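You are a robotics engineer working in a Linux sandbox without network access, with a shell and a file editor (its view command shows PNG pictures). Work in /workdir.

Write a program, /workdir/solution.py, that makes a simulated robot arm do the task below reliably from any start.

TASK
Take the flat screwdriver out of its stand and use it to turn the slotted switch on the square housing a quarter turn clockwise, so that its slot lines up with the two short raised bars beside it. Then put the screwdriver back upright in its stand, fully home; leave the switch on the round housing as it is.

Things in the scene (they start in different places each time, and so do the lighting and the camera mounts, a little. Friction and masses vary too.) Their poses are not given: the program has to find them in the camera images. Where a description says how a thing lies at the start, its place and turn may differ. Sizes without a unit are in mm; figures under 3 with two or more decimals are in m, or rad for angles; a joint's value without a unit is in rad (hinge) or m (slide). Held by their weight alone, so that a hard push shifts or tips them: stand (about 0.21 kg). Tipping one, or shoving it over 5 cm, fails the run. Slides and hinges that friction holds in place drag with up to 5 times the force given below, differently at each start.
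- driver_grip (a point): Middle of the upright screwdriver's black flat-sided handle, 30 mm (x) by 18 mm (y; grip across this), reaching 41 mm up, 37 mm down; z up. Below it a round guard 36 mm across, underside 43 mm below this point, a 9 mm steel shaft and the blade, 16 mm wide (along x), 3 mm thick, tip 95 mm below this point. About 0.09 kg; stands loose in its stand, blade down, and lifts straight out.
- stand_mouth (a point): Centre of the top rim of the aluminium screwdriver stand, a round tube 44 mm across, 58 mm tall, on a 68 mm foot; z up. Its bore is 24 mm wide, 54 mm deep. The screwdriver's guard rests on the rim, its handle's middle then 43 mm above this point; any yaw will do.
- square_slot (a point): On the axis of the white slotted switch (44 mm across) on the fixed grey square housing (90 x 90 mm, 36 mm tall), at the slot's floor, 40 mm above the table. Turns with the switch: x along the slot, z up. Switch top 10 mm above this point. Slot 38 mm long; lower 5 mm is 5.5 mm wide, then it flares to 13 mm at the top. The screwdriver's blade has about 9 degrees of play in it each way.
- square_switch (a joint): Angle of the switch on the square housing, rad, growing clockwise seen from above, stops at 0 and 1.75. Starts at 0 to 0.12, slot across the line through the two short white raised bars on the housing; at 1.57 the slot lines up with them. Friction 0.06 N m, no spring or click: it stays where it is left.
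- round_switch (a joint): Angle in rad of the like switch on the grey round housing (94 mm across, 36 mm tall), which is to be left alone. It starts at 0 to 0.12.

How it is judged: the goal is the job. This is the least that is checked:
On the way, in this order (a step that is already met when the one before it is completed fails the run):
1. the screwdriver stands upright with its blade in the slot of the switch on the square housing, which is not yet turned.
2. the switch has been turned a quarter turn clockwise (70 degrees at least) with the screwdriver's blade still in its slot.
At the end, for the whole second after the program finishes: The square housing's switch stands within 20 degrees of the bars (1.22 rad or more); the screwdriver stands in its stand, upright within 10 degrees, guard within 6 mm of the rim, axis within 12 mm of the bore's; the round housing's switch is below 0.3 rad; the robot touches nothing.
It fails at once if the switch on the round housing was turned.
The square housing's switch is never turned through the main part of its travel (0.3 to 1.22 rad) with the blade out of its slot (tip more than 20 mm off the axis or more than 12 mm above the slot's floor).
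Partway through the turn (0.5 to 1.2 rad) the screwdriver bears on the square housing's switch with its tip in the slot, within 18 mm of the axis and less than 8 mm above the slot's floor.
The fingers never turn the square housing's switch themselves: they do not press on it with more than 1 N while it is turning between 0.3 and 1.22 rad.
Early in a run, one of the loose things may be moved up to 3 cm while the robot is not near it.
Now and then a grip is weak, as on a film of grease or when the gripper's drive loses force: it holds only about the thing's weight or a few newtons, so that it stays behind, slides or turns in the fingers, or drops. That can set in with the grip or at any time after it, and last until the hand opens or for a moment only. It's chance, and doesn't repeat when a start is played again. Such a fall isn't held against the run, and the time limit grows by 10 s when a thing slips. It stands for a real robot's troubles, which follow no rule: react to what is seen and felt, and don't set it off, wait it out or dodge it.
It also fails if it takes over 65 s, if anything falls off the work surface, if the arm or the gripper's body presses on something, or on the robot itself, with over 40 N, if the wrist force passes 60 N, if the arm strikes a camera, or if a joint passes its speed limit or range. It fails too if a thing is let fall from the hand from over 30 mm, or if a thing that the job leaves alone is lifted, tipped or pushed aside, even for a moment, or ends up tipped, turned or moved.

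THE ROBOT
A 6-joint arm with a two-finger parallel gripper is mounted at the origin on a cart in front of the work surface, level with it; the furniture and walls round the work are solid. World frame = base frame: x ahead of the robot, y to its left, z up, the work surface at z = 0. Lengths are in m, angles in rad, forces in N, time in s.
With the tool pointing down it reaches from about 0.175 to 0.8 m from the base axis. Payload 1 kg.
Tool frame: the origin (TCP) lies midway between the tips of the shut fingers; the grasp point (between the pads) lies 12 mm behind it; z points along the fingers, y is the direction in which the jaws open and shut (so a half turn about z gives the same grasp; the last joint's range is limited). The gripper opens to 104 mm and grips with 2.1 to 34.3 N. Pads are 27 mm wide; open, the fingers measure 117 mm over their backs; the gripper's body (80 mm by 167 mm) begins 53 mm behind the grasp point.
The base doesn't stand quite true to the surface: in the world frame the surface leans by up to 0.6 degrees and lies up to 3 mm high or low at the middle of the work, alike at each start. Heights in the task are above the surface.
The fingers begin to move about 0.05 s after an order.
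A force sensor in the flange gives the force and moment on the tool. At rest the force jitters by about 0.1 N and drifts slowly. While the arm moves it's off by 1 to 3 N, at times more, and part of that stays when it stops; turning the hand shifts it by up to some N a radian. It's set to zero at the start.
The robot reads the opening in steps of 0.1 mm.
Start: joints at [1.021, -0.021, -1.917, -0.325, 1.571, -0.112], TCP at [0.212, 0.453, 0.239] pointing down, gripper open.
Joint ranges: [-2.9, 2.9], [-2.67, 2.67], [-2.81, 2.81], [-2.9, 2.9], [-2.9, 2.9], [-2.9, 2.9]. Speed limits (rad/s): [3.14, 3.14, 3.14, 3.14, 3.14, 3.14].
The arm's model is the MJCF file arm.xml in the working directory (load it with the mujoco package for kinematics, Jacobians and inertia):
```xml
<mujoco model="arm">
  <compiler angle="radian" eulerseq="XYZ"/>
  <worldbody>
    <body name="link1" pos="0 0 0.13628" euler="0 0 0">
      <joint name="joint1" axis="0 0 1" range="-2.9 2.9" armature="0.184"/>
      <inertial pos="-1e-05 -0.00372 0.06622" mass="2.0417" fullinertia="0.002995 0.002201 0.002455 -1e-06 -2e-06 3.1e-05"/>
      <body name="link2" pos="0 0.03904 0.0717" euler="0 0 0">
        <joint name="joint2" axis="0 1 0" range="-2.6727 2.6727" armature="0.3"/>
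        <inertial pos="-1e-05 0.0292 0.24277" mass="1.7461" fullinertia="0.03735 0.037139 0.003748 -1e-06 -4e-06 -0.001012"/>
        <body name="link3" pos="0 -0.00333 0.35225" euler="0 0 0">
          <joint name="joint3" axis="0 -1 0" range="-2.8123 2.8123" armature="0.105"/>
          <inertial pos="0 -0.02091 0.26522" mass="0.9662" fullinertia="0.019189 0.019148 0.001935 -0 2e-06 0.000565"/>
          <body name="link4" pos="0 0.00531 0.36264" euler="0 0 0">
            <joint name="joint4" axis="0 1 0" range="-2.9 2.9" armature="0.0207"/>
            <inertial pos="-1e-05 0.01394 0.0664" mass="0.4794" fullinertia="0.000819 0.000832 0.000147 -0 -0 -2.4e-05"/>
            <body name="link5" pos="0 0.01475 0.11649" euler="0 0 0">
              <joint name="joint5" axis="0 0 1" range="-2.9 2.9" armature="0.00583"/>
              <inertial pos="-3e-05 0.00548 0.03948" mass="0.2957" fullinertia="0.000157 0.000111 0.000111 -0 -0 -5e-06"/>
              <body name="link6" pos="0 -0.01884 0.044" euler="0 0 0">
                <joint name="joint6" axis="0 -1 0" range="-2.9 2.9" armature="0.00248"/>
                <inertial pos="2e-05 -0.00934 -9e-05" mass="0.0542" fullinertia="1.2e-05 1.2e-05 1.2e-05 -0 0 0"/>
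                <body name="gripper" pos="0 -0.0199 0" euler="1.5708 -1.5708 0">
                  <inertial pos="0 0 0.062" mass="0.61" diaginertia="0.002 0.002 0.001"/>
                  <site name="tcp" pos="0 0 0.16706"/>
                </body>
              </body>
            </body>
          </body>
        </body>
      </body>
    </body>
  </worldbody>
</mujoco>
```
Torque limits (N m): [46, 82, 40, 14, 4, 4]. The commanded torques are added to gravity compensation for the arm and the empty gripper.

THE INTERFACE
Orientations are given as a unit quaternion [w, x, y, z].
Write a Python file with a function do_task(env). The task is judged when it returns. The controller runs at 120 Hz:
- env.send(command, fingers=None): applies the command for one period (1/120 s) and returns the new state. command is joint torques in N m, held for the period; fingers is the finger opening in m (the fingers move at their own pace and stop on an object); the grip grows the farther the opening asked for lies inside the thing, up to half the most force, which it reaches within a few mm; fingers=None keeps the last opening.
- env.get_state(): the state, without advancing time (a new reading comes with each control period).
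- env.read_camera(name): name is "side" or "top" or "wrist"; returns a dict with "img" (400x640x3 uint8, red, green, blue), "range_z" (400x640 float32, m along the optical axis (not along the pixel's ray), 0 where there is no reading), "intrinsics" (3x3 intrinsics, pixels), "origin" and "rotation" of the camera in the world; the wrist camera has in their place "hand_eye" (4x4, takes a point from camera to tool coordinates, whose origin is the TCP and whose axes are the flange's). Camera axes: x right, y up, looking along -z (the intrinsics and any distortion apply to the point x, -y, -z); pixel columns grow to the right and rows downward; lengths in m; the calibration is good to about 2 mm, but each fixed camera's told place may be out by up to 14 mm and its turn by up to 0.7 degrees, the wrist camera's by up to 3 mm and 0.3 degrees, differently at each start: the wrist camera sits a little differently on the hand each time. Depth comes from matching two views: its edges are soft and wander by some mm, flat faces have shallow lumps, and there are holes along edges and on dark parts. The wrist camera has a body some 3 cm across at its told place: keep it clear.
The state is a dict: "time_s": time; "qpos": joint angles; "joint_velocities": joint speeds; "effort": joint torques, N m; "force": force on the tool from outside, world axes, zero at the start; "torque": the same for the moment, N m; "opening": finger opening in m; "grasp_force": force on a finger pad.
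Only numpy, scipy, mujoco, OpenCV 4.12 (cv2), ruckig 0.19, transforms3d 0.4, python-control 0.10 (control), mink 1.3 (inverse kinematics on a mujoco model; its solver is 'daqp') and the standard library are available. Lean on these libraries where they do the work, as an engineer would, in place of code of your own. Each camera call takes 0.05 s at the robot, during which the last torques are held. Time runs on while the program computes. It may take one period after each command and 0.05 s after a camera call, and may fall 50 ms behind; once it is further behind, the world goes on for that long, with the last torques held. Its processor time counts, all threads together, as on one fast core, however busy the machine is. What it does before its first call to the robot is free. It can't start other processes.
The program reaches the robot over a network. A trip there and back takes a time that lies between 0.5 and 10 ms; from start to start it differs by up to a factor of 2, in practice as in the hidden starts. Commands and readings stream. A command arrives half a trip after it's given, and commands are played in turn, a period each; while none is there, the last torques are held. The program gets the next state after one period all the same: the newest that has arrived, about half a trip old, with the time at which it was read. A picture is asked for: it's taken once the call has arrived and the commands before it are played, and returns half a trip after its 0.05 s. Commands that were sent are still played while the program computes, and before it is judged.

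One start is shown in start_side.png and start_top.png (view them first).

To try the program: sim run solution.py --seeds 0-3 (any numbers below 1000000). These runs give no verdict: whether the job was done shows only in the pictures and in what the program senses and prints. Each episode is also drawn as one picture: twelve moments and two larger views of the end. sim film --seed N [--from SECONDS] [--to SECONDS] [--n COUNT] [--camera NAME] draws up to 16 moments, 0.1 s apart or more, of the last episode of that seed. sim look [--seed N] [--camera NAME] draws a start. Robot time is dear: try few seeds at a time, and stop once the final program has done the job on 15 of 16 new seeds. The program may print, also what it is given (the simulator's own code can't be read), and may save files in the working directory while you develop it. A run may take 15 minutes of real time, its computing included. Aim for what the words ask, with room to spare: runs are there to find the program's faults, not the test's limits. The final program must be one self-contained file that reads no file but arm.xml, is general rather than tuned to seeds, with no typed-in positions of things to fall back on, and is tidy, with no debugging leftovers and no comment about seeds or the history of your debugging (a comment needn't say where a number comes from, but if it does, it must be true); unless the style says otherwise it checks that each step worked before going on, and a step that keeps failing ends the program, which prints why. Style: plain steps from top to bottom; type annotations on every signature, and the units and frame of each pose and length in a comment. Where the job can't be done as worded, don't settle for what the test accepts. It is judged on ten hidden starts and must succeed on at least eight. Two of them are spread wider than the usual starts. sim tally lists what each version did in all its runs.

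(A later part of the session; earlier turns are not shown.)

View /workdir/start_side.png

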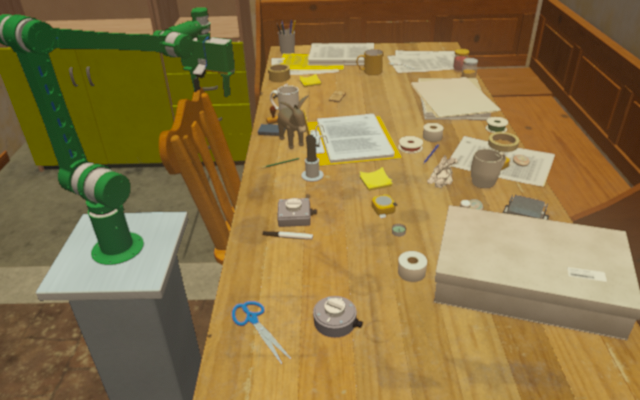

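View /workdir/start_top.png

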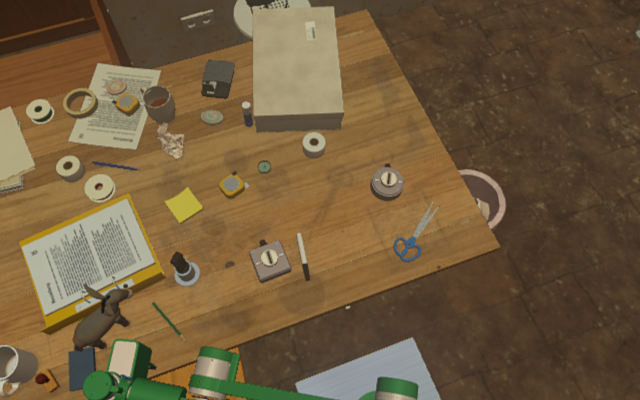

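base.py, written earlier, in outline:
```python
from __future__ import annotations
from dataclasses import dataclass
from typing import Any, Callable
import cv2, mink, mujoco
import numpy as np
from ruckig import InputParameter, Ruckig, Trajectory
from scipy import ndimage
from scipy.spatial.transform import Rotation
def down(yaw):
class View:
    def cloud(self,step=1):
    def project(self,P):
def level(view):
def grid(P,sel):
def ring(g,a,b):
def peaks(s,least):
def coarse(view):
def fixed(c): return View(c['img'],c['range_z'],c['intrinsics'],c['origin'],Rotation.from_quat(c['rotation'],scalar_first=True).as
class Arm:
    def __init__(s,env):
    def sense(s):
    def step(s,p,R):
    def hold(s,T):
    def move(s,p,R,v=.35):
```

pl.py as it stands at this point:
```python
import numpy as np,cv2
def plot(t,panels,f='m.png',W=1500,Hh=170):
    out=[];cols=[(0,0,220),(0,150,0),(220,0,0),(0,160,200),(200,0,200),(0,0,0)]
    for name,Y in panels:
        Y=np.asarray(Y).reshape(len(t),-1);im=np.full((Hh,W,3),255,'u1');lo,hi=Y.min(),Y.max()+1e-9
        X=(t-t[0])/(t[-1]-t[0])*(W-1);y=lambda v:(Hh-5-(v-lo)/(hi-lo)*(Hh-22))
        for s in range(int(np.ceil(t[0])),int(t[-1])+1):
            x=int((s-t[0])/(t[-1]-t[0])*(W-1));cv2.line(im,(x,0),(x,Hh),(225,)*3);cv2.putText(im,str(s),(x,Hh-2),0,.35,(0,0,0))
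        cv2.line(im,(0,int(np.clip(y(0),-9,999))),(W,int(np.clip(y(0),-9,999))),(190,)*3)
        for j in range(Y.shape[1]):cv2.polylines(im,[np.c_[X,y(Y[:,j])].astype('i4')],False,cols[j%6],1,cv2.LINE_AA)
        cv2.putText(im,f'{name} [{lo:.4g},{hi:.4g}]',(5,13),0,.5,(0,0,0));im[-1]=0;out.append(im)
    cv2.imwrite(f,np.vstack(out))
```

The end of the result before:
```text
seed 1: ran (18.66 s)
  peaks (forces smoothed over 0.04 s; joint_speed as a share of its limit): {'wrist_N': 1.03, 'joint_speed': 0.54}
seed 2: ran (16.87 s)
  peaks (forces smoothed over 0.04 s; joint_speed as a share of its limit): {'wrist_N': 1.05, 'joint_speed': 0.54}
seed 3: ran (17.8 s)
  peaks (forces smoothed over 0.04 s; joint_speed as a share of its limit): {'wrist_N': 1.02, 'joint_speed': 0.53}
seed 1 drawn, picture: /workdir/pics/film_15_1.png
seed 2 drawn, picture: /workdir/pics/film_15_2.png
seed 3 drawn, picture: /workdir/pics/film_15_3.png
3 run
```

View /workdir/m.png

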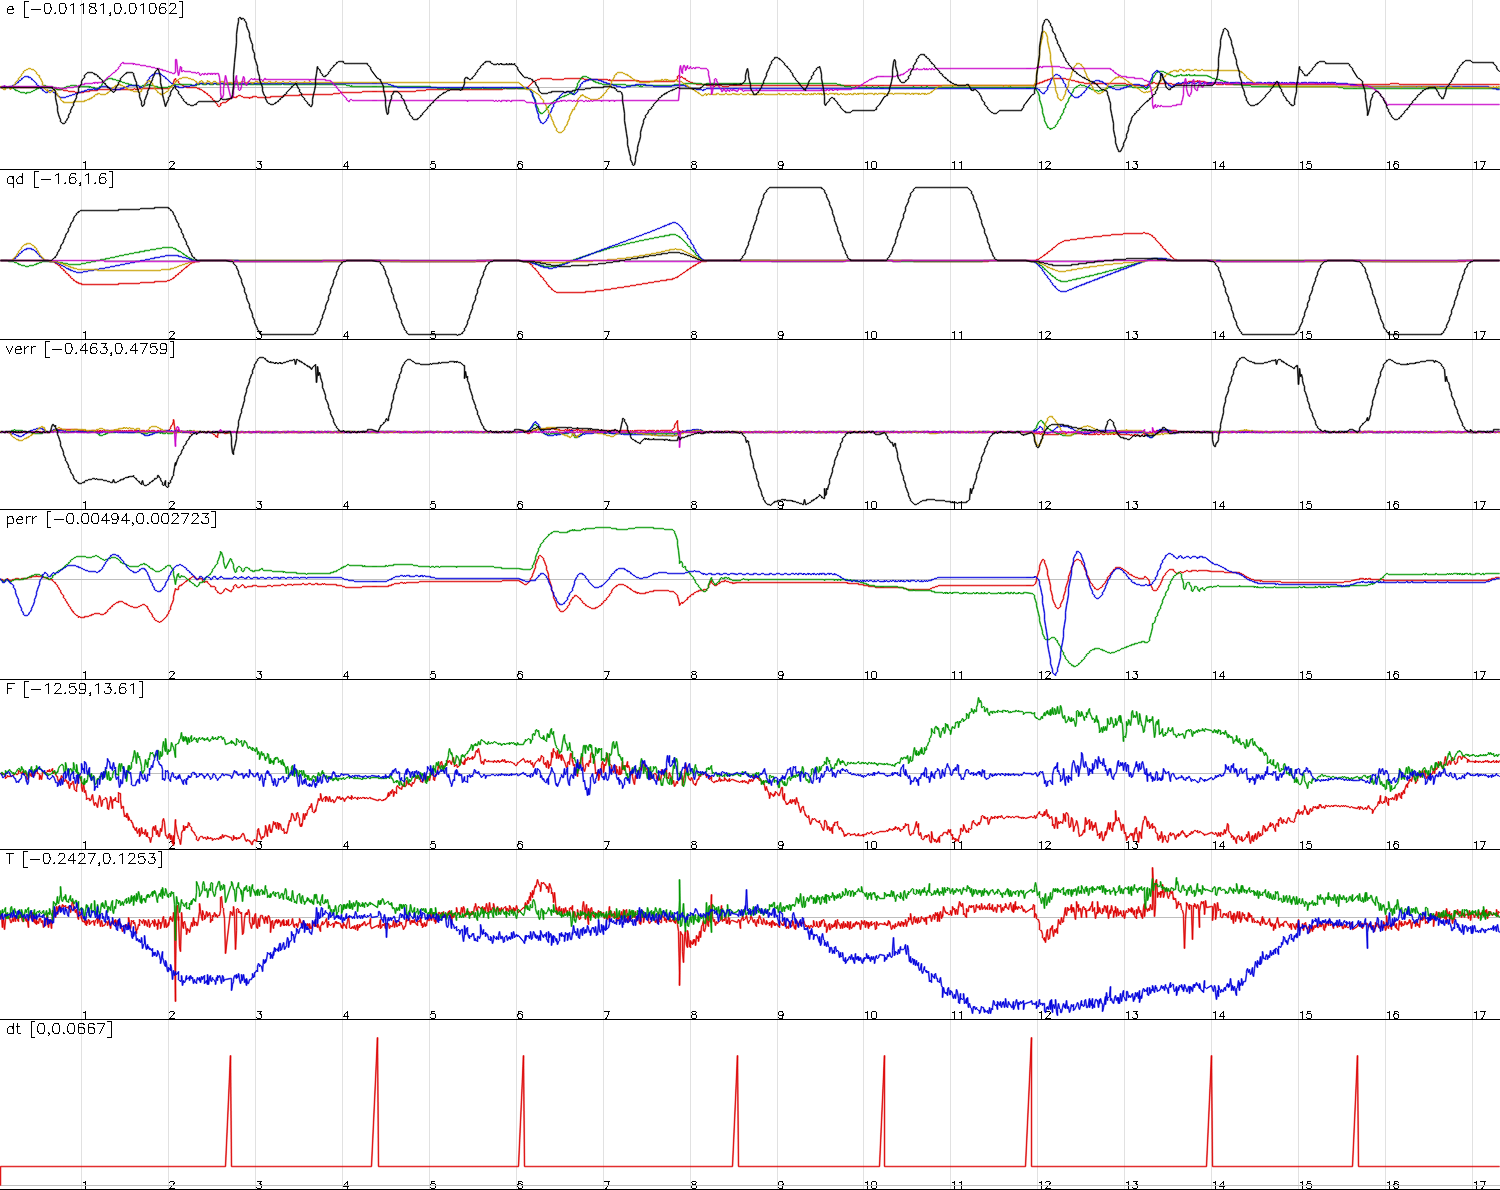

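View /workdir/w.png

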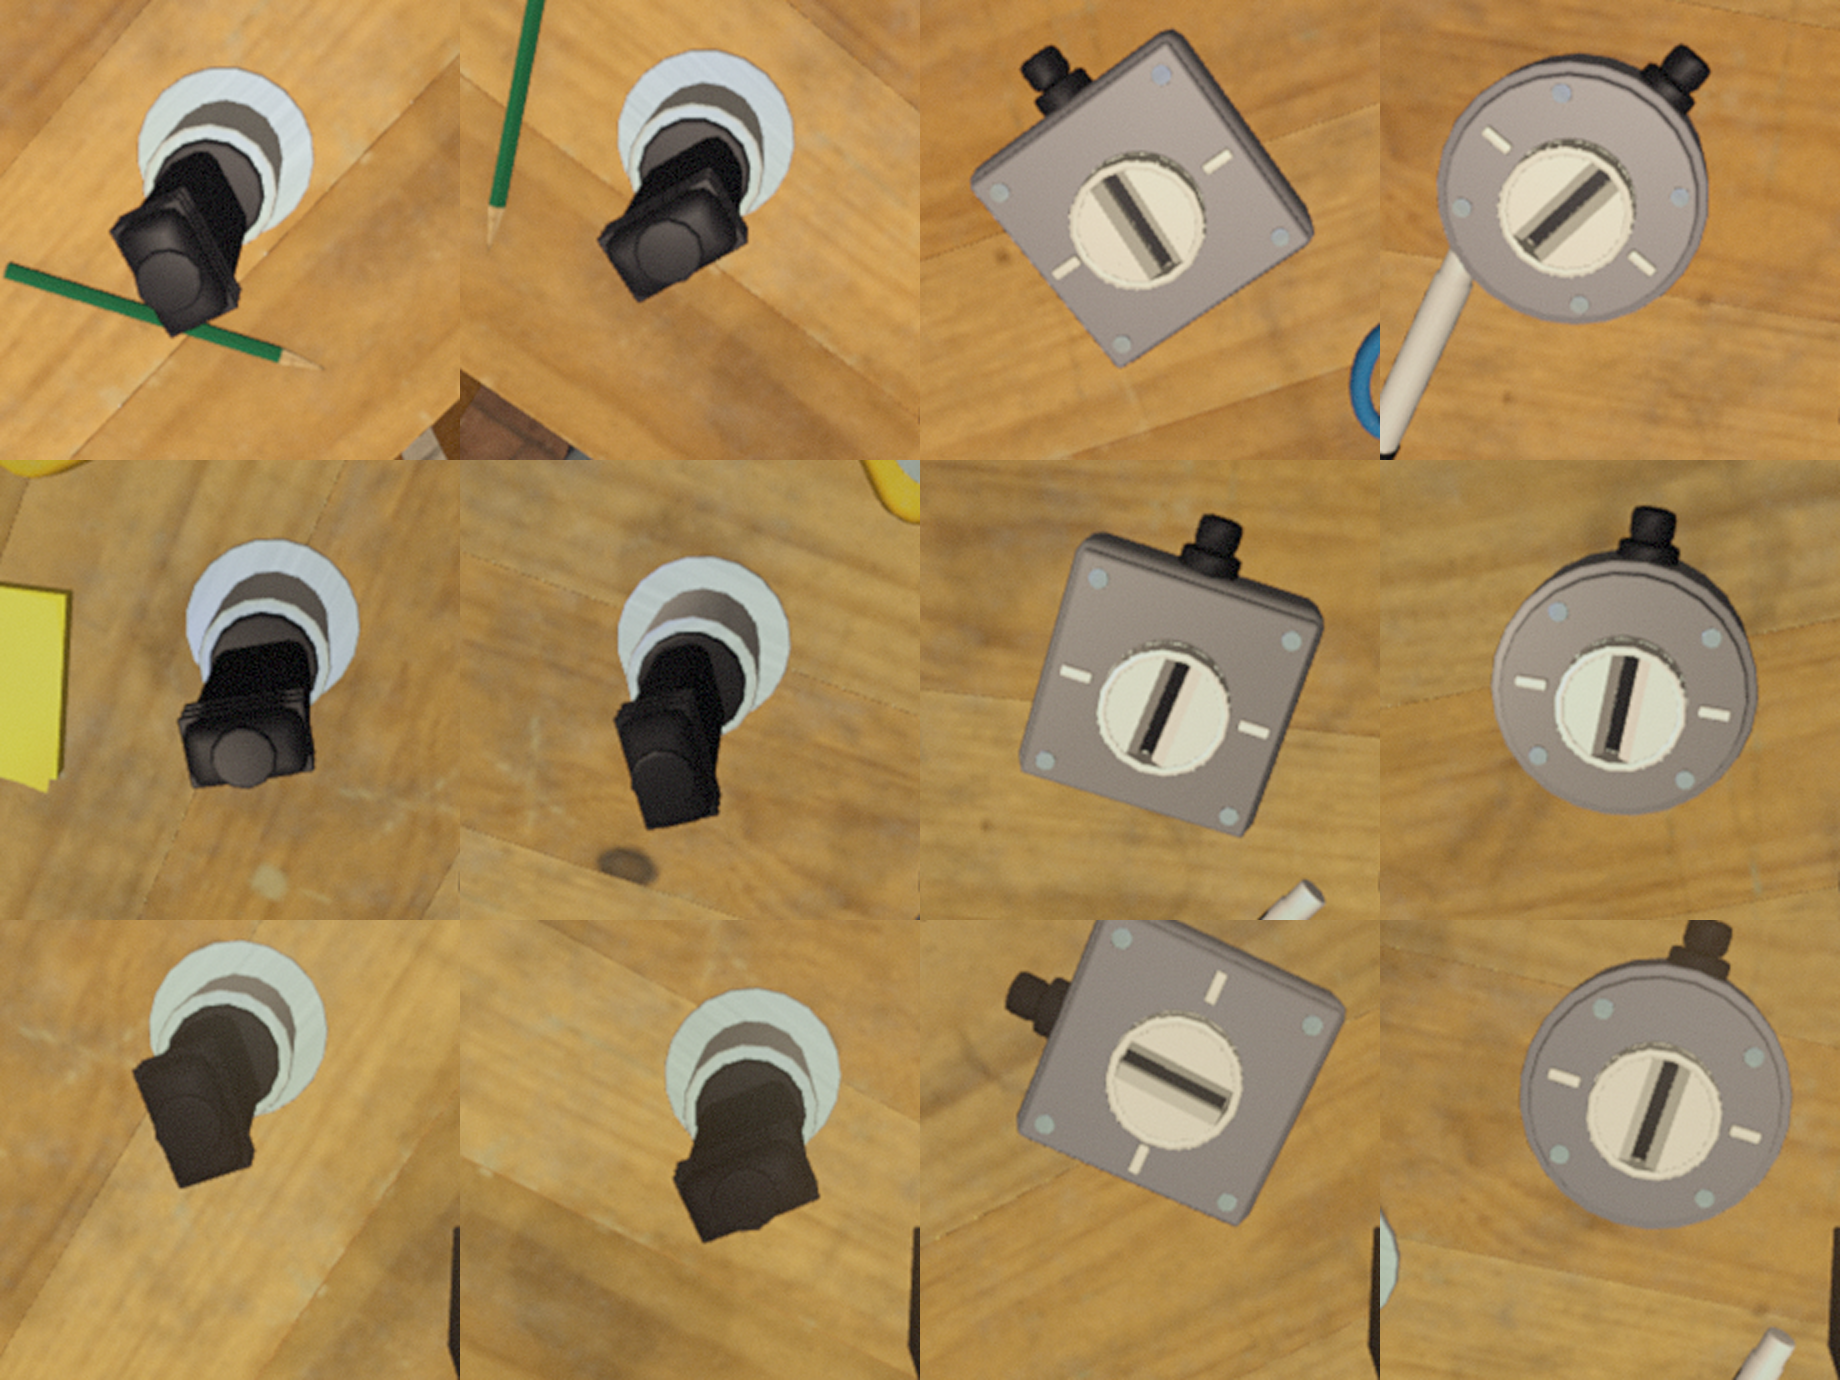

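```bash
cd /workdir; cat > per.py <<'E'
from base import *
from scipy.optimize import least_squares,minimize
import pickle,glob,time
np.set_printoptions(precision=4,suppress=True)
def sample(v,im,P):
    uv=v.project(P).astype('f4');return cv2.remap(im,uv[...,0],uv[...,1],cv2.INTER_LINEAR)
def patch(c,half,res):
    a=np.arange(-half,half+res/2,res);x,y=np.meshgrid(a,a,indexing='ij');return c+np.stack([x,y,0*x],-1)
def polar(c,r,th):
    return c+np.stack([np.outer(np.cos(th),r),np.outer(np.sin(th),r),np.zeros((len(th),len(r)))],-1)
def table(v,xy):
    P,_=v.cloud(3);r=np.linalg.norm(P[:,:2]-xy,axis=1);return np.median(P[(r>.06)&(r<.11)&(abs(P[:,2])<.015),2])
def circle(v,g,c,R,w):
    th=np.linspace(0,2*np.pi,72,endpoint=False)
    for w in(w,.002):
        r=np.arange(R-w,R+w,.0002);s=sample(v,g,polar(c,r,th));d=-ndimage.gaussian_filter1d(s,2,axis=1,order=1)
        e=c[:2]+r[d.argmax(1),None]*np.c_[np.cos(th),np.sin(th)];k=d.max(1)>.4*np.percentile(d.max(1),75)
        f=least_squares(lambda x:np.linalg.norm(e[k]-x[:2],axis=1)-x[2],np.r_[c[:2],R],loss='cauchy',f_scale=.0003);c=np.r_[f.x[:2],c[2]]
    return c,f.x[2],(abs(f.fun)<.0006).sum()/72
rows=[]
for f in sorted(glob.glob('data/e1_*')):
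    V,L=pickle.load(open(f,'rb'));row=[];row2=[]
    for n,xy,v,p,R in V:
        v=View(**v);z=table(v,xy);g=v.img.min(2).astype('f4')
        P,C=v.cloud()
        if n=='h':
            G=patch(np.r_[xy,z+.05],.07,.001);s=sample(v,g,G);r=np.hypot(*np.mgrid[-28:29,-28:29]);a=(r<21)&(r>8);b=(r>24)&(r<28)
            m=cv2.filter2D(s,-1,a/a.sum()-b/b.sum());c=G.reshape(-1,3)[m.argmax()];c,rad,q=circle(v,g,c,.022,.004)
            d=np.linalg.norm(P[:,:2]-c[:2],axis=1);print(n,round(z,4),c,round(rad,4),round(q,2),'lid',np.median(P[(d>.028)&(d<.04),2]).round(4))
        else:
            G=patch(np.r_[xy,z+.004],.08,.001);s=sample(v,g,G);r=np.hypot(*np.mgrid[-40:41,-40:41]);a=(r<33)&(r>28);b=(r>35)&(r<40)
            m=cv2.filter2D(s,-1,a/a.sum()-b/b.sum());c=G.reshape(-1,3)[m.argmax()];c,rad,q=circle(v,g,c,.034,.004)
            c2,r2,q2=circle(v,g,c+[0,0,.054],.022,.002)
            d=np.linalg.norm(P[:,:2]-c[:2],axis=1);T=P[(d<.04)&(P[:,2]>.125)&(P[:,2]<.155)]
            print(n,round(z,4),c,round(rad,4),round(q,2),c2,round(r2,4),round(q2,2),'top',len(T),np.median(T,0));c=c+[0,0,.134]
        G=patch(c,.05 if n=='h' else .025,.0005 if n=='h' else .00025);im=sample(v,v.img,G)[...,::-1].copy();cv2.circle(im,(100,100),44,(0,0,255));row.append(im)
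        Z=np.zeros((400,640),'f4');Z[v.depth>0]=P[:,2]-z;row2.append(cv2.applyColorMap(np.clip((sample(v,Z,G)-c[2]+.05)/.06*255,0,255).astype('u1'),cv2.COLORMAP_TURBO))
    rows+=[np.hstack(row),np.hstack(row2)]
cv2.imwrite('m.png',np.vstack(rows))
E
python per.py
```

View /workdir/m.png

```text
d 0.0012 [0.4256 0.3437 0.0052] 0.0337 0.75 [0.4262 0.3435 0.0592] 0.0215 0.47 top 2471 [0.4286 0.34   0.14  ]
d 0.0012 [0.4272 0.3409 0.0052] 0.0338 0.78 [0.4279 0.3409 0.0592] 0.0216 0.43 top 2433 [0.4325 0.3423 0.1399]
d 0.0014 [0.4301 0.3423 0.0054] 0.0337 0.76 [0.4306 0.3427 0.0594] 0.0215 0.47 top 2321 [0.4295 0.346  0.1401]
h 0.0013 [ 0.4999 -0.1391  0.0513] 0.0214 0.32 lid 0.0377
h 0.0012 [ 0.4746 -0.1924  0.0512] 0.022 0.36 lid 0.2131
h 0.0014 [ 0.5057 -0.1812  0.0514] 0.0214 0.28 lid 0.2004
h 0.0006 [0.5104 0.0889 0.0506] 0.0223 0.31 lid 0.2154
h 0.0005 [0.5405 0.125  0.0505] 0.0213 0.29 lid 0.0381
h 0.0007 [0.548  0.1236 0.0507] 0.0222 0.29 lid 0.0436
d -0.0017 [0.5945 0.2254 0.0023] 0.0339 0.76 [0.5953 0.2252 0.0563] 0.0215 0.47 top 2119 [0.5966 0.2227 0.137 ]
d -0.0017 [0.5957 0.219  0.0023] 0.0339 0.75 [0.5963 0.2192 0.0563] 0.0216 0.56 top 2119 [0.6015 0.2198 0.1372]
d -0.0018 [0.602  0.2198 0.0022] 0.0339 0.76 [0.6023 0.2198 0.0562] 0.0216 0.5 top 1988 [0.6023 0.2236 0.137 ]
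h -0.001 [0.5073 0.0507 0.049 ] 0.0218 0.96 lid 0.1957
h -0.0012 [0.501  0.0518 0.0488] 0.0218 1.0 lid 0.0355
h -0.0011 [0.5018 0.0581 0.0489] 0.0216 1.0 lid 0.1972
h -0.0016 [ 0.6049 -0.1029  0.0484] 0.0214 0.15 lid 0.0358
h -0.0017 [ 0.5994 -0.104   0.0483] 0.0219 0.15 lid 0.1982
h -0.0016 [ 0.5967 -0.1294  0.0484] 0.0218 0.96 lid 0.192
d 0.0004 [0.4719 0.2348 0.0044] 0.0338 0.76 [0.4723 0.2349 0.0584] 0.0216 0.38 top 2552 [0.4732 0.2318 0.1393]
d 0.0003 [0.47   0.2307 0.0043] 0.0337 0.76 [0.4708 0.2309 0.0583] 0.0214 0.46 top 2448 [0.4743 0.2327 0.139 ]
d 0.0005 [0.4739 0.2284 0.0045] 0.0338 0.74 [0.4742 0.2289 0.0585] 0.0215 0.57 top 2266 [0.4732 0.2334 0.1389]
h -0.0001 [ 0.616  -0.3432  0.0499] 0.0217 0.99 lid 0.0375
h -0.0001 [ 0.6156 -0.3389  0.0499] 0.0216 0.99 lid 0.0366
h 0.0001 [ 0.6198 -0.3383  0.0501] 0.0216 1.0 lid 0.0364
h -0.0002 [0.5773 0.1362 0.0498] 0.0212 0.21 lid 0.05
h -0.0004 [0.5693 0.1361 0.0496] 0.0211 0.32 lid 0.0366
h -0.0002 [0.5652 0.0876 0.0498] 0.0225 0.19 lid 0.0367
```

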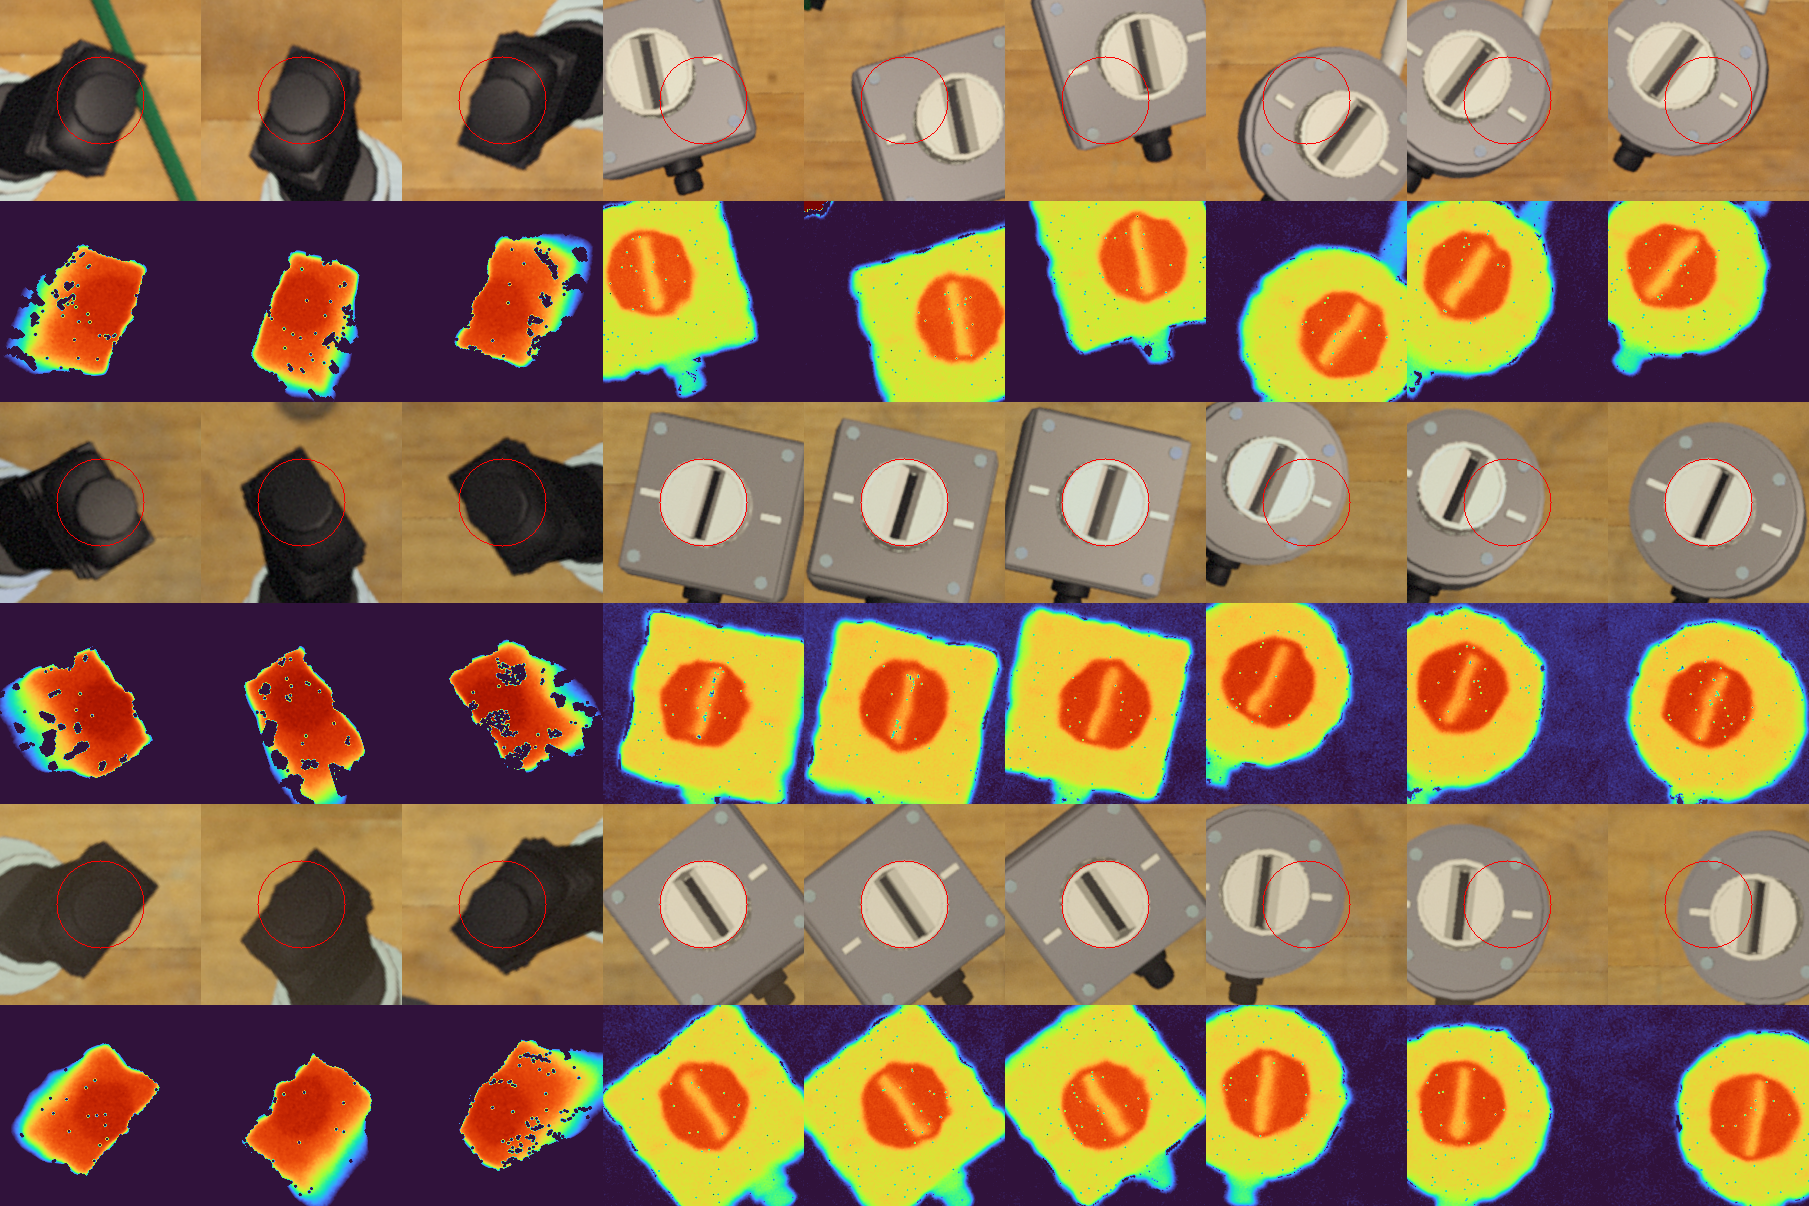

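```bash
cd /workdir; cat > p1.py <<'E'
"""Turn the square housing's slotted switch with the screwdriver, then put the screwdriver back.

Lengths are in m, angles in rad, forces in N and times in s. Poses are in the world frame unless
a comment says otherwise; a yaw is counter-clockwise about world z, counted from world x.
"""
from dataclasses import dataclass
from typing import Any, Callable, Optional

import cv2
import mink
import mujoco
import numpy as np
from ruckig import InputParameter, Ruckig, Trajectory
from scipy import ndimage
from scipy.optimize import least_squares
from scipy.spatial.transform import Rotation

cv2.setNumThreads(1)

# The things, m; heights are above the work surface.
LID_HEIGHT = 0.036
SLOT_FLOOR_HEIGHT = 0.040
SWITCH_HEIGHT = 0.050
SWITCH_RADIUS = 0.022
STAND_HEIGHT = 0.058
FOOT_HEIGHT = 0.005
FOOT_RADIUS = 0.034

# The screwdriver, m, along its own axis from the middle of its handle, and across the handle.
GRIP_TO_TOP = 0.041
GRIP_TO_GUARD = 0.043
GRIP_TO_TIP = 0.095
HANDLE_WIDTH = 0.030
HANDLE_THICKNESS = 0.018
BLADE_PLAY = np.radians(9)  # rad, each way in the slot

# The hand, m.
PAD_SETBACK = 0.012  # from the TCP back to the grasp point, tool frame
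OPEN_WIDE = 0.104
OPEN_NARROW = 0.055
LOOK_HEIGHT = 0.180  # world z of the TCP for close looks; clears the standing screwdriver

# The joint controller.
PERIOD = 1 / 120  # s
STIFFNESS = np.array([250, 450, 200, 30, 10, 7.0])  # N m / rad
MOTOR_DAMPING = np.array([9, 14, 5, 1, 0.3, 0.09])  # N m s / rad
LINK_DAMPING = np.array([15, 12, 3, 0, 0, 0.0])  # N m s / rad
INTEGRAL_GAIN = STIFFNESS * [0.6, 4, 4, 4, 1, 4]  # N m / (rad s)
INTEGRAL_LIMIT = np.array([2, 4, 3, 1, 0.4, 0.6])  # N m
DRY_FRICTION = np.array([0.5, 1.4, 0.9, 0.25, 0.08, 0.1])  # N m
VISCOUS_FRICTION = np.array([0.9, 1.4, 0.6, 0.4, 0.3, 0.3])  # N m s / rad

CELL = 0.005  # m, cell of the overview map
MAP_CORNER = np.array([0.0, -1.0])  # m, world x and y
MAP_SHAPE = (200, 400)
UP = np.array([0.0, 0.0, 1.0])
TRIES = 4


class StepFailed(Exception):
    """A step did not work and trying again will not help."""


def wrap(angle: float, period: float = np.pi) -> float:
    """The angle (rad) brought to within half a period of zero."""
    return (angle + period / 2) % period - period / 2


def heading(vector: np.ndarray) -> float:
    """Yaw (rad) of a world vector."""
    return float(np.arctan2(vector[1], vector[0]))


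def tool_rotation(yaw: float, pitch: float = 0.0) -> np.ndarray:
    """Tool-to-world rotation: pointing down, tool x at yaw, pitched about the jaw axis (rad)."""
    return Rotation.from_euler("ZYX", [yaw, pitch, np.pi]).as_matrix()


# ---------------------------------------------------------------- the robot


@dataclass
class View:
    """One camera picture and the pose it was taken from."""

    image: np.ndarray
    depth: np.ndarray  # m along the optical axis
    intrinsics: np.ndarray  # pixels
    origin: np.ndarray  # m, world
    rotation: np.ndarray  # camera to world

    def cloud(self, stride: int = 2) -> tuple[np.ndarray, np.ndarray]:
        """The points seen (m, world) and their brightness."""
        depth = self.depth[::stride, ::stride]
        rows, columns = np.nonzero(depth)
        z, k = depth[rows, columns], self.intrinsics
        x = (columns * stride - k[0, 2]) / k[0, 0] * z
        y = (rows * stride - k[1, 2]) / k[1, 1] * z
        grey = cv2.cvtColor(self.image, cv2.COLOR_RGB2GRAY)[rows * stride, columns * stride]
        return np.c_[x, -y, -z] @ self.rotation.T + self.origin, grey

    def whiteness(self, points: np.ndarray) -> np.ndarray:
        """The weakest colour channel at a two-dimensional array of points (m, world)."""
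        x, y, z = np.moveaxis((points - self.origin) @ self.rotation, -1, 0)
        k = self.intrinsics
        columns, rows = np.float32(k[0, 2] - k[0, 0] * x / z), np.float32(k[1, 2] + k[1, 1] * y / z)
        return np.float32(cv2.remap(self.image, columns, rows, cv2.INTER_LINEAR).min(axis=-1))


class Robot:
    """Straight-line tool moves on top of the torque interface."""

    def __init__(self, env: Any) -> None:
        self.env = env
        self.model = mujoco.MjModel.from_xml_path("arm.xml")
        self.model.opt.gravity[:] = 0  # the robot compensates gravity itself
        self.data = mujoco.MjData(self.model)
        self.reference = mink.Configuration(self.model)
        self.tool_task = mink.FrameTask("tcp", "site", position_cost=1.0, orientation_cost=0.3)
        self.speed = self.earlier_speed = np.zeros(6)  # rad/s, of the last two reference steps
        self.link_speed = np.zeros(6)  # rad/s, from the joint angles, beyond the gears' backlash
        self.integral = np.zeros(6)  # N m
        self.fingers = OPEN_WIDE  # m
        self.lift_force = 0.0  # N, smoothed outside force on the tool along world z
        self.camera_shift = np.zeros(3)  # m, tool frame, added to the wrist camera's told place
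        self.state = env.get_state()
        self.sense(self.state)
        self.reference.update(self.state["qpos"])
        self.goal = self.position.copy()  # m, world, where the TCP is told to be
        flipped = self.rotation @ tool_rotation(0.0).T
        self.angles = Rotation.from_matrix(flipped).as_euler("ZYX")  # rad, told yaw, pitch, roll

    def sense(self, state: dict[str, Any]) -> None:
        """Take in a new state and work out the tool's pose (m, world) from it."""
        elapsed = state["time_s"] - self.state["time_s"]
        if elapsed > 0:
            self.link_speed = (state["qpos"] - self.state["qpos"]) / elapsed
        self.state = state
        self.lift_force += 0.25 * (state["force"][2] - self.lift_force)
        self.data.qpos[:], self.data.qvel[:] = state["qpos"], self.speed
        mujoco.mj_forward(self.model, self.data)
        self.position = self.data.site("tcp").xpos.copy()
        self.rotation = self.data.site("tcp").xmat.reshape(3, 3).copy()

    def step(self) -> None:
        """Drive the arm towards the told pose for one period."""
        rotation = mink.SO3.from_rpy_radians(*(self.angles + [0, 0, np.pi])[::-1])
        self.tool_task.set_target(mink.SE3.from_rotation_and_translation(rotation, self.goal))
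        speed = mink.solve_ik(self.reference, [self.tool_task], PERIOD, "daqp", damping=1e-7)
        error = self.reference.q - self.speed * PERIOD - self.state["qpos"]
        self.reference.integrate_inplace(speed, PERIOD)
        self.integral = np.clip(self.integral + INTEGRAL_GAIN * error * PERIOD,
                                -INTEGRAL_LIMIT, INTEGRAL_LIMIT)
        torque = np.zeros(6)  # N m
        mujoco.mj_mulM(self.model, self.data, torque, (speed - self.speed) / PERIOD)
        torque += self.data.qfrc_bias + STIFFNESS * error + self.integral
        torque += DRY_FRICTION * np.tanh(speed / 0.01) + VISCOUS_FRICTION * speed
        torque += MOTOR_DAMPING * (self.speed - self.state["joint_velocities"])
        torque += LINK_DAMPING * (self.earlier_speed - self.link_speed)
        self.earlier_speed, self.speed = self.speed, speed
        self.sense(self.env.send(torque, self.fingers))

    def wait(self, seconds: float) -> None:
        """Hold the told pose."""
        for _ in range(round(seconds / PERIOD)):
            self.step()

    def move(self, goal: np.ndarray, yaw: Optional[float] = None, pitch: float = 0.0,
             speed: float = 0.35, turn_rate: float = 1.6,
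             until: Optional[Callable[[], bool]] = None) -> bool:
        """Move the TCP straight to goal (m, world) at speed (m/s), turning at turn_rate (rad/s).

        Without a yaw the hand keeps its attitude. Returns whether until() stopped the move.
        """
        start, start_angles = self.goal, self.angles
        shift = goal - start
        turn = np.zeros(3) if yaw is None else np.array([yaw, pitch, 0.0]) - start_angles
        length, angle = max(np.linalg.norm(shift), 1e-3), max(np.linalg.norm(turn), 1e-3)
        limits, profile = InputParameter(1), Trajectory(1)
        limits.target_position = [1.0]
        limits.max_velocity = [min(speed / length, turn_rate / angle)]
        limits.max_acceleration = [min(1.0 / length, 6.0 / angle)]  # 1 m/s^2, 6 rad/s^2
        limits.max_jerk = [8 * limits.max_acceleration[0]]
        Ruckig(1).calculate(limits, profile)
        for time in np.arange(PERIOD, profile.duration + PERIOD, PERIOD):
            share = profile.at_time(min(time, profile.duration))[0][0]
            self.goal, self.angles = start + share * shift, start_angles + share * turn
            self.step()
            if until is not None and until():
                return True
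        return False

    def lower_until_touch(self, distance: float, speed: float = 0.02) -> bool:
        """Go down by at most distance (m) at speed (m/s); stop and ease off on contact."""
        self.wait(0.2)
        unloaded = self.lift_force
        touched = self.move(self.goal - distance * UP, speed=speed, until=lambda: (
            self.lift_force - unloaded > 4.0 or self.position[2] - self.goal[2] > 0.007))
        if touched:
            self.move(np.r_[self.goal[:2], self.position[2]])
        return touched

    def set_fingers(self, opening: float) -> None:
        """Order an opening (m) and wait until the fingers have come to rest."""
        self.fingers = opening
        self.wait(0.15)
        for _ in range(20):
            before = self.state["opening"]
            self.wait(0.1)
            if abs(self.state["opening"] - before) < 0.0003:
                return

    def overview(self, name: str) -> View:
        """A picture from one of the fixed cameras."""
        shot = self.env.read_camera(name)
        self.sense(self.env.get_state())
        rotation = Rotation.from_quat(shot["rotation"], scalar_first=True).as_matrix()
        return View(shot["img"], shot["range_z"], shot["intrinsics"], shot["origin"], rotation)

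    def look(self) -> View:
        """A picture from the wrist camera, once the arm has settled."""
        self.wait(0.3)
        shot = self.env.read_camera("wrist")
        origin = self.position + self.rotation @ (shot["hand_eye"][:3, 3] + self.camera_shift)
        rotation = self.rotation @ shot["hand_eye"][:3, :3]
        self.sense(self.env.get_state())
        return View(shot["img"], shot["range_z"], shot["intrinsics"], origin, rotation)


# ---------------------------------------------------------------- rough places, from a fixed camera


def levelled_cloud(view: View) -> tuple[np.ndarray, np.ndarray]:
    """Points within reach (m; world x and y, height over the surface) and their brightness."""
    points, grey = view.cloud(stride=1)
    near = (points[:, 0] > 0.2) & (np.hypot(points[:, 0], points[:, 1]) < 0.95)
    near &= (points[:, 2] > -0.05) & (points[:, 2] < 0.2)
    points, grey = points[near], grey[near]
    basis, z = np.c_[points[::10, :2], np.ones(len(points[::10]))], points[::10, 2]
    plane = np.array([0.0, 0.0, np.median(z)])
    for band in (0.02, 0.01, 0.006):
        flat = np.abs(z - basis @ plane) < band
        plane = np.linalg.lstsq(basis[flat], z[flat], rcond=None)[0]
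    points[:, 2] -= points[:, :2] @ plane[:2] + plane[2]
    return points, grey


def count_around(points: np.ndarray, inner: float, outer: float) -> np.ndarray:
    """Map of how many points (m, world) lie between inner and outer (m) from each cell."""
    cells = np.ravel_multi_index(((points[:, :2] - MAP_CORNER) / CELL).astype(int).T, MAP_SHAPE)
    counts = np.bincount(cells, minlength=np.prod(MAP_SHAPE)).reshape(MAP_SHAPE)
    size = int(outer / CELL)
    radius = np.hypot(*np.mgrid[-size:size + 1, -size:size + 1]) * CELL
    return cv2.filter2D(np.float32(counts), -1, np.float32((radius >= inner) & (radius <= outer)))


def best_places(score: np.ndarray, least: float) -> list[np.ndarray]:
    """The map's peaks above least that the arm can reach, best first (m, world x and y)."""
    places = []
    while score.max() > least and len(places) < TRIES:
        row, column = np.unravel_index(score.argmax(), MAP_SHAPE)
        cv2.circle(score, (int(column), int(row)), round(0.07 / CELL), 0, cv2.FILLED)
        place = MAP_CORNER + CELL * np.array([row + 0.5, column + 0.5])
        if 0.25 < np.linalg.norm(place) < 0.8:
            places.append(place)
    return places


def housing_places(points: np.ndarray) -> list[np.ndarray]:
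    """Places (m, world x and y) of free-standing things as wide and as tall as a housing."""
    height = points[:, 2]
    lid = count_around(points[(height > 0.024) & (height < 0.062)], 0.0, 0.047)
    bare = count_around(points[height < 0.018], 0.065, 0.085)
    lid /= count_around(points, 0.0, 0.047) + 20
    bare /= count_around(points, 0.065, 0.085) + 20
    return best_places(lid * bare, 0.5)


def driver_places(points: np.ndarray, grey: np.ndarray) -> list[np.ndarray]:
    """Places (m, world x and y) of slim dark things at the height of the standing handle."""
    tall = points[:, 2] > 0.07
    dark = (points[:, 2] < 0.16) & (grey < 0.55 * np.median(grey))
    handle = count_around(points[tall & dark], 0.0, 0.02)
    return best_places(handle / (handle + count_around(points[tall], 0.04, 0.07) + 30), 0.25)


# ---------------------------------------------------------------- exact poses, from the wrist camera


@dataclass
class Switch:
    """A slotted switch and its housing."""

    top: np.ndarray  # m, world, centre of the switch's top face
    slot_yaw: float  # rad, world
    bar_yaw: float  # rad, world, of the line through the raised bars
    square: bool

    def turn_left_to_do(self) -> float:
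        """Clockwise turn (rad) that lines the slot up with the bars."""
        return wrap(self.slot_yaw - self.bar_yaw - np.pi / 4) + np.pi / 4


def distance_from(points: np.ndarray, place: np.ndarray) -> np.ndarray:
    """Level distances (m) of points from a place (m, world)."""
    return np.hypot(points[..., 0] - place[0], points[..., 1] - place[1])


def spokes(centre: np.ndarray, radii: np.ndarray, yaws: np.ndarray) -> np.ndarray:
    """Level polar grid (m, world) round a centre, one row for each yaw (rad)."""
    return centre + np.c_[np.cos(yaws), np.sin(yaws), 0 * yaws][:, None] * radii[:, None]


def surface_level(points: np.ndarray, place: np.ndarray) -> float:
    """World z (m) of the work surface round a place (m, world)."""
    bare = (distance_from(points, place) < 0.12) & (np.abs(points[:, 2]) < 0.012)
    return float(np.median(points[bare, 2])) if bare.any() else 0.0


def densest(points: np.ndarray, radius: float) -> np.ndarray:
    """Those points (m, world) that form the fullest cluster of the given level radius (m)."""
    if len(points) == 0:
        return points
    trials = points[::max(1, len(points) // 40)]
    centre = max(trials, key=lambda trial: np.sum(distance_from(points, trial) < radius))
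    for _ in range(3):
        cluster = points[distance_from(points, centre) < radius]
        centre = cluster.mean(axis=0)
    return cluster


def fit_bright_disc(view: View, guess: np.ndarray, radius: float,
                    slack: float) -> Optional[np.ndarray]:
    """Centre (m, world) of a level bright disc of known radius within slack (m) of the guess."""
    centre, yaws = guess.copy(), np.radians(np.arange(0, 360, 5))
    for reach in (slack, 0.002):
        grid = spokes(centre, np.arange(radius - reach, radius + reach, 0.0002), yaws)
        fall = -ndimage.gaussian_filter1d(view.whiteness(grid), 2, axis=1, order=1)
        edge = grid[np.arange(len(yaws)), fall.argmax(axis=1)]
        fit = least_squares(lambda place: distance_from(edge, place) - radius, centre[:2],
                            loss="cauchy", f_scale=reach / 5, xtol=1e-4)
        centre[:2] = fit.x
    return centre if np.mean(np.abs(fit.fun) < 0.0007) > 0.5 else None


def find_switch(view: View, place: np.ndarray) -> Optional[Switch]:
    """The switch near a place (m, world), if there is one."""
    points, _ = view.cloud()
    level = surface_level(points, place)
    height = points[:, 2] - level
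    face = (distance_from(points, place) < 0.065) & (np.abs(height - SWITCH_HEIGHT) < 0.005)
    face = densest(points[face], 0.026)
    if len(face) < 150:
        return None
    guess = np.r_[face[:, :2].mean(axis=0), level + SWITCH_HEIGHT]
    top = fit_bright_disc(view, guess, SWITCH_RADIUS, 0.004)
    if top is None:
        return None

    # The slot runs square to the brightness gradients in the middle of the face.
    x, y = np.mgrid[-40:41, -40:41] * 0.0005
    picture = view.whiteness(top + np.dstack([x, y, 0 * x]))
    gradient = (ndimage.gaussian_filter(picture, 1.5, order=(1, 0))
                + 1j * ndimage.gaussian_filter(picture, 1.5, order=(0, 1)))
    slot_yaw = np.angle(np.sum(gradient[np.hypot(x, y) < 0.012] ** 2)) / 2 + np.pi / 2

    # The bars lie on the brightest diameter of the lid.
    lid = top - (SWITCH_HEIGHT - LID_HEIGHT - 0.002) * UP
    yaws = np.radians(np.arange(360))
    around = view.whiteness(spokes(lid, np.linspace(0.030, 0.036, 7), yaws)).mean(axis=1)
    bar_yaw = yaws[ndimage.gaussian_filter1d(around[:180] + around[180:], 2, mode="wrap").argmax()]

    # Only the square lid reaches out into the corners between and beside the bars.
    corners = spokes(lid, np.array([0.054]), bar_yaw + np.radians([45, 135, 225, 315]))[:, 0]
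    at_lid = points[np.abs(height - LID_HEIGHT) < 0.006]
    filled = sum(np.sum(distance_from(at_lid, corner) < 0.004) > 10 for corner in corners)
    return Switch(top, float(slot_yaw), float(bar_yaw), bool(filled >= 3))


def find_stand(view: View, place: np.ndarray) -> Optional[np.ndarray]:
    """Centre (m, world) of the stand's mouth, from its foot close to a place (m, world)."""
    level = surface_level(view.cloud(stride=4)[0], place)
    x, y = np.mgrid[-70:71, -70:71] * 0.001
    grid = np.r_[place[:2], level + FOOT_HEIGHT] + np.dstack([x, y, 0 * x])
    beyond = np.hypot(x, y)[30:-30, 30:-30] - FOOT_RADIUS
    inside, outside = np.abs(beyond + 0.003) < 0.0025, np.abs(beyond - 0.003) < 0.0025
    outline = np.float32(inside / inside.sum() - outside / outside.sum())
    match = cv2.matchTemplate(view.whiteness(grid), outline, cv2.TM_CCORR)
    guess = grid[40:-40, 40:-40].reshape(-1, 3)[match.argmax()]
    foot = fit_bright_disc(view, guess, FOOT_RADIUS, 0.003)
    return None if foot is None else foot + (STAND_HEIGHT - FOOT_HEIGHT) * UP


def find_handle(view: View, place: np.ndarray) -> Optional[tuple[np.ndarray, float]]:
    """Top (m, world) and yaw (rad, world) of the upright handle near a place (m, world)."""
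    points, _ = view.cloud()
    tall = (points[:, 2] > 0.11) & (points[:, 2] < 0.165) & (distance_from(points, place) < 0.08)
    handle = densest(points[tall], 0.025)
    if len(handle) < 100:
        return None
    top = np.percentile(handle[:, 2], 95)
    centre, sides, degrees = cv2.minAreaRect(np.float32(handle[handle[:, 2] > top - 0.008, :2]))
    if not (0.022 < max(sides) < 0.04 and 0.012 < min(sides) < 0.028):
        return None
    return np.r_[centre, top], np.radians(degrees + (90 if sides[0] < sides[1] else 0))

E
cat > p2.py <<'E'

def near_yaw(yaw,place,lead=0.): return heading(place)+lead+wrap(yaw-heading(place)-lead)
def do_task(env: Any) -> None:
    r=Robot(env);P,g=levelled_cloud(r.overview('top'));H=housing_places(P);D=driver_places(P,g)
    r.wait(.05);r.move(r.goal+.02*UP)
    for h in H:
        r.move(np.r_[h,LOOK_HEIGHT],heading(h)+.9);s=find_switch(r.look(),h);print(h,s)
        if s and s.square:break
    R1=r.rotation;r.move(np.r_[s.top[:2],LOOK_HEIGHT],heading(h)-.9);s2=find_switch(r.look(),h);print(s2)
    r.camera_shift[:2]=np.linalg.solve((R1-r.rotation)[:2,:2],(s2.top-s.top)[:2]);s.top+=R1@r.camera_shift;print(r.camera_shift)
    d=D[0];r.move(np.r_[d,LOOK_HEIGHT],heading(d));v=r.look();t,y=find_handle(v,d);m=find_stand(v,t);print(t,y,m)
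    y=near_yaw(y,d);r.fingers=OPEN_NARROW;r.move(np.r_[t[:2],.17],y);v=r.look();t,y=find_handle(v,d);m=find_stand(v,t);print(t,y,m);y=near_yaw(y,d)
    r.move(np.r_[t[:2],m[2]+.031],y,speed=.15);r.wait(.1);r.set_fingers(0.);print(r.state['opening'],r.state['grasp_force']);r.look()
    r.move(r.goal+.075*UP,speed=.12);r.look()
    sy=near_yaw(s.slot_yaw,h,.8);r.move(np.r_[s.top[:2],r.goal[2]],sy);r.look()
    r.move(s.top+(.083+.005)*UP);print(r.lower_until_touch(.025),r.position-s.top-.073*UP);r.look()
    e=sy-s.turn_left_to_do()-BLADE_PLAY;r.move(r.goal,e,turn_rate=.7);r.wait(.2);r.move(r.goal,e+BLADE_PLAY,turn_rate=.7)
    r.move(r.goal+.04*UP,speed=.1);r.look();r.move(r.goal-.04*r.rotation[:,0]);s3=find_switch(r.look(),h);print(s3,s3 and s3.turn_left_to_do())
    r.move(np.r_[m[:2],r.goal[2]],y);r.look();r.move(m+.04*UP,speed=.06);print(r.lower_until_touch(.02),r.position-m-.031*UP)
    r.set_fingers(OPEN_NARROW);r.move(np.r_[m[:2],LOOK_HEIGHT]);v=r.look();print(find_handle(v,m),find_stand(v,m))
E
cat > harness.py <<'E'

import pickle as _pk, traceback as _tb
np.set_printoptions(precision=4,suppress=True)
_task=do_task
class _Env:
    def __init__(s,e):s.e=e;s.log=[];s.shots=[];s.f=None
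    def get_state(s):s.st=s.e.get_state();return s.st
    def send(s,c,f=None):
        s.st=s.e.send(c,f);s.log.append((s.st,f,_R[0].goal,_R[0].position,_R[0].angles));return s.st
    def read_camera(s,n):
        c=s.e.read_camera(n);r=_R[0];s.shots.append((n,s.st['time_s'],c,r.position,r.rotation,r.camera_shift.copy(),s.st['opening']))
        if len(s.shots)==1:s.id='%05d'%(abs(c['origin'].sum())*1e7%1e5);print('ID',s.id)
        return c
_R=[];_i=Robot.__init__
def _init(s,e):_R.append(s);_i(s,e)
Robot.__init__=_init
def do_task(env):
    _R.clear();e=_Env(env)
    try:_task(e)
    except Exception:print(_tb.format_exc())
    finally:
        _pk.dump((e.log,e.shots),open(f'data/r_{e.id}.pkl','wb'))
        g=[l[0]['grasp_force'] for l in e.log if l[1]==0 and l[0]['opening']<.03];print('grip pct',np.percentile(g or [0],[3,10,50]))
E
cat > show.py <<'E'
import sys,pickle
from pl import *
log,shots=pickle.load(open(f'data/r_{sys.argv[1]}.pkl','rb'))
a,b=(float(sys.argv[2]),float(sys.argv[3])) if len(sys.argv)>2 else (0,99)
log=[l for l in log if a<l[0]['time_s']<b];G=lambda k:np.array([l[0][k] for l in log]);A=lambda i:np.array([l[i] for l in log])
plot(G('time_s'),[('z',A(3)[:,2]),('angles',A(4)),('perr',A(3)-A(2)),('F',G('force')),('T',G('torque')),('open',np.minimum(G('opening'),.035)),('grip',G('grasp_force'))],Hh=150)
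I=[cv2.putText(s[2]['img'][...,::-1].copy(),f'{i} {s[1]:.1f}',(5,25),0,.8,(255,255,255),2) for i,s in enumerate(shots) if a<s[1]<b][:15]
I+=[I[0]*0]*(-len(I)%3);cv2.imwrite('w.png',np.vstack([np.hstack(I[i:i+3]) for i in range(0,len(I),3)]))
E
cat p1.py p2.py harness.py > dev.py; sim run dev.py --seeds 0-1
```

```text
seed 0: ran (27.43 s, 0.1 s of it while the program computed)
  peaks (forces smoothed over 0.04 s; joint_speed as a share of its limit): {'wrist_N': 4.43, 'joint_speed': 0.54}
  printed:
    ID 14472
    [ 0.6175 -0.0275] Switch(top=array([ 0.6016, -0.0242,  0.0515]), slot_yaw=2.7942981719970703, bar_yaw=1.2915436464758039, square=True)
    Switch(top=array([ 0.5987, -0.0191,  0.0516]), slot_yaw=2.7953593730926514, bar_yaw=1.2915436464758039, square=True)
    [ 0.0032 -0.002   0.    ]
    [0.5931 0.2636 0.1435] 0.8342511238548346 [0.5903 0.2638 0.0596]
    [0.5931 0.2642 0.1436] 0.9011323533115123 [0.5904 0.2636 0.0596]
    0.017978 17.13772863149643
    True [ 0.0014 -0.0005  0.0047]
    Switch(top=array([ 0.6018, -0.0205,  0.0517]), slot_yaw=1.4055280685424805, bar_yaw=1.2915436464758039, square=True) 0.11398442206667658
    True [ 0.0018 -0.0001  0.0054]
    (array([0.5961, 0.2664, 0.1435]), np.float64(0.9297284449904016)) [0.5941 0.266  0.0597]
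    grip pct [12.5517 17.1468 17.15  ]
seed 1: ran (30.34 s, 0.12 s of it while the program computed)
  peaks (forces smoothed over 0.04 s; joint_speed as a share of its limit): {'wrist_N': 3.82, 'joint_speed': 0.53}
  printed:
    ID 28131
    [ 0.6125 -0.3275] Switch(top=array([ 0.615 , -0.3417,  0.0499]), slot_yaw=0.599646806716919, bar_yaw=2.2165681500327987, square=True)
    Switch(top=array([ 0.6179, -0.3377,  0.05  ]), slot_yaw=0.597979724407196, bar_yaw=2.2165681500327987, square=True)
    [0.0031 0.0005 0.    ]
    [0.4745 0.2324 0.1433] 2.4218122494488616 [0.4728 0.2317 0.0583]
    [0.4746 0.2312 0.1435] 2.4424653965975627 [0.473  0.232  0.0584]
    0.017978 17.07722157239914
    True [ 0.0008 -0.0002  0.001 ]
    Switch(top=array([ 0.6182, -0.341 ,  0.05  ]), slot_yaw=2.2795827388763428, bar_yaw=2.2165681500327987, square=True) 0.06301458884354405
    True [0.001  0.0005 0.0011]
    (array([0.4742, 0.2322, 0.1436]), np.float64(2.413499058948125)) [0.4714 0.2323 0.0584]
    grip pct [17.0672 17.0743 17.0974]
seed 0 drawn, picture: /workdir/pics/film_17_0.png
seed 1 drawn, picture: /workdir/pics/film_17_1.png
2 run
```

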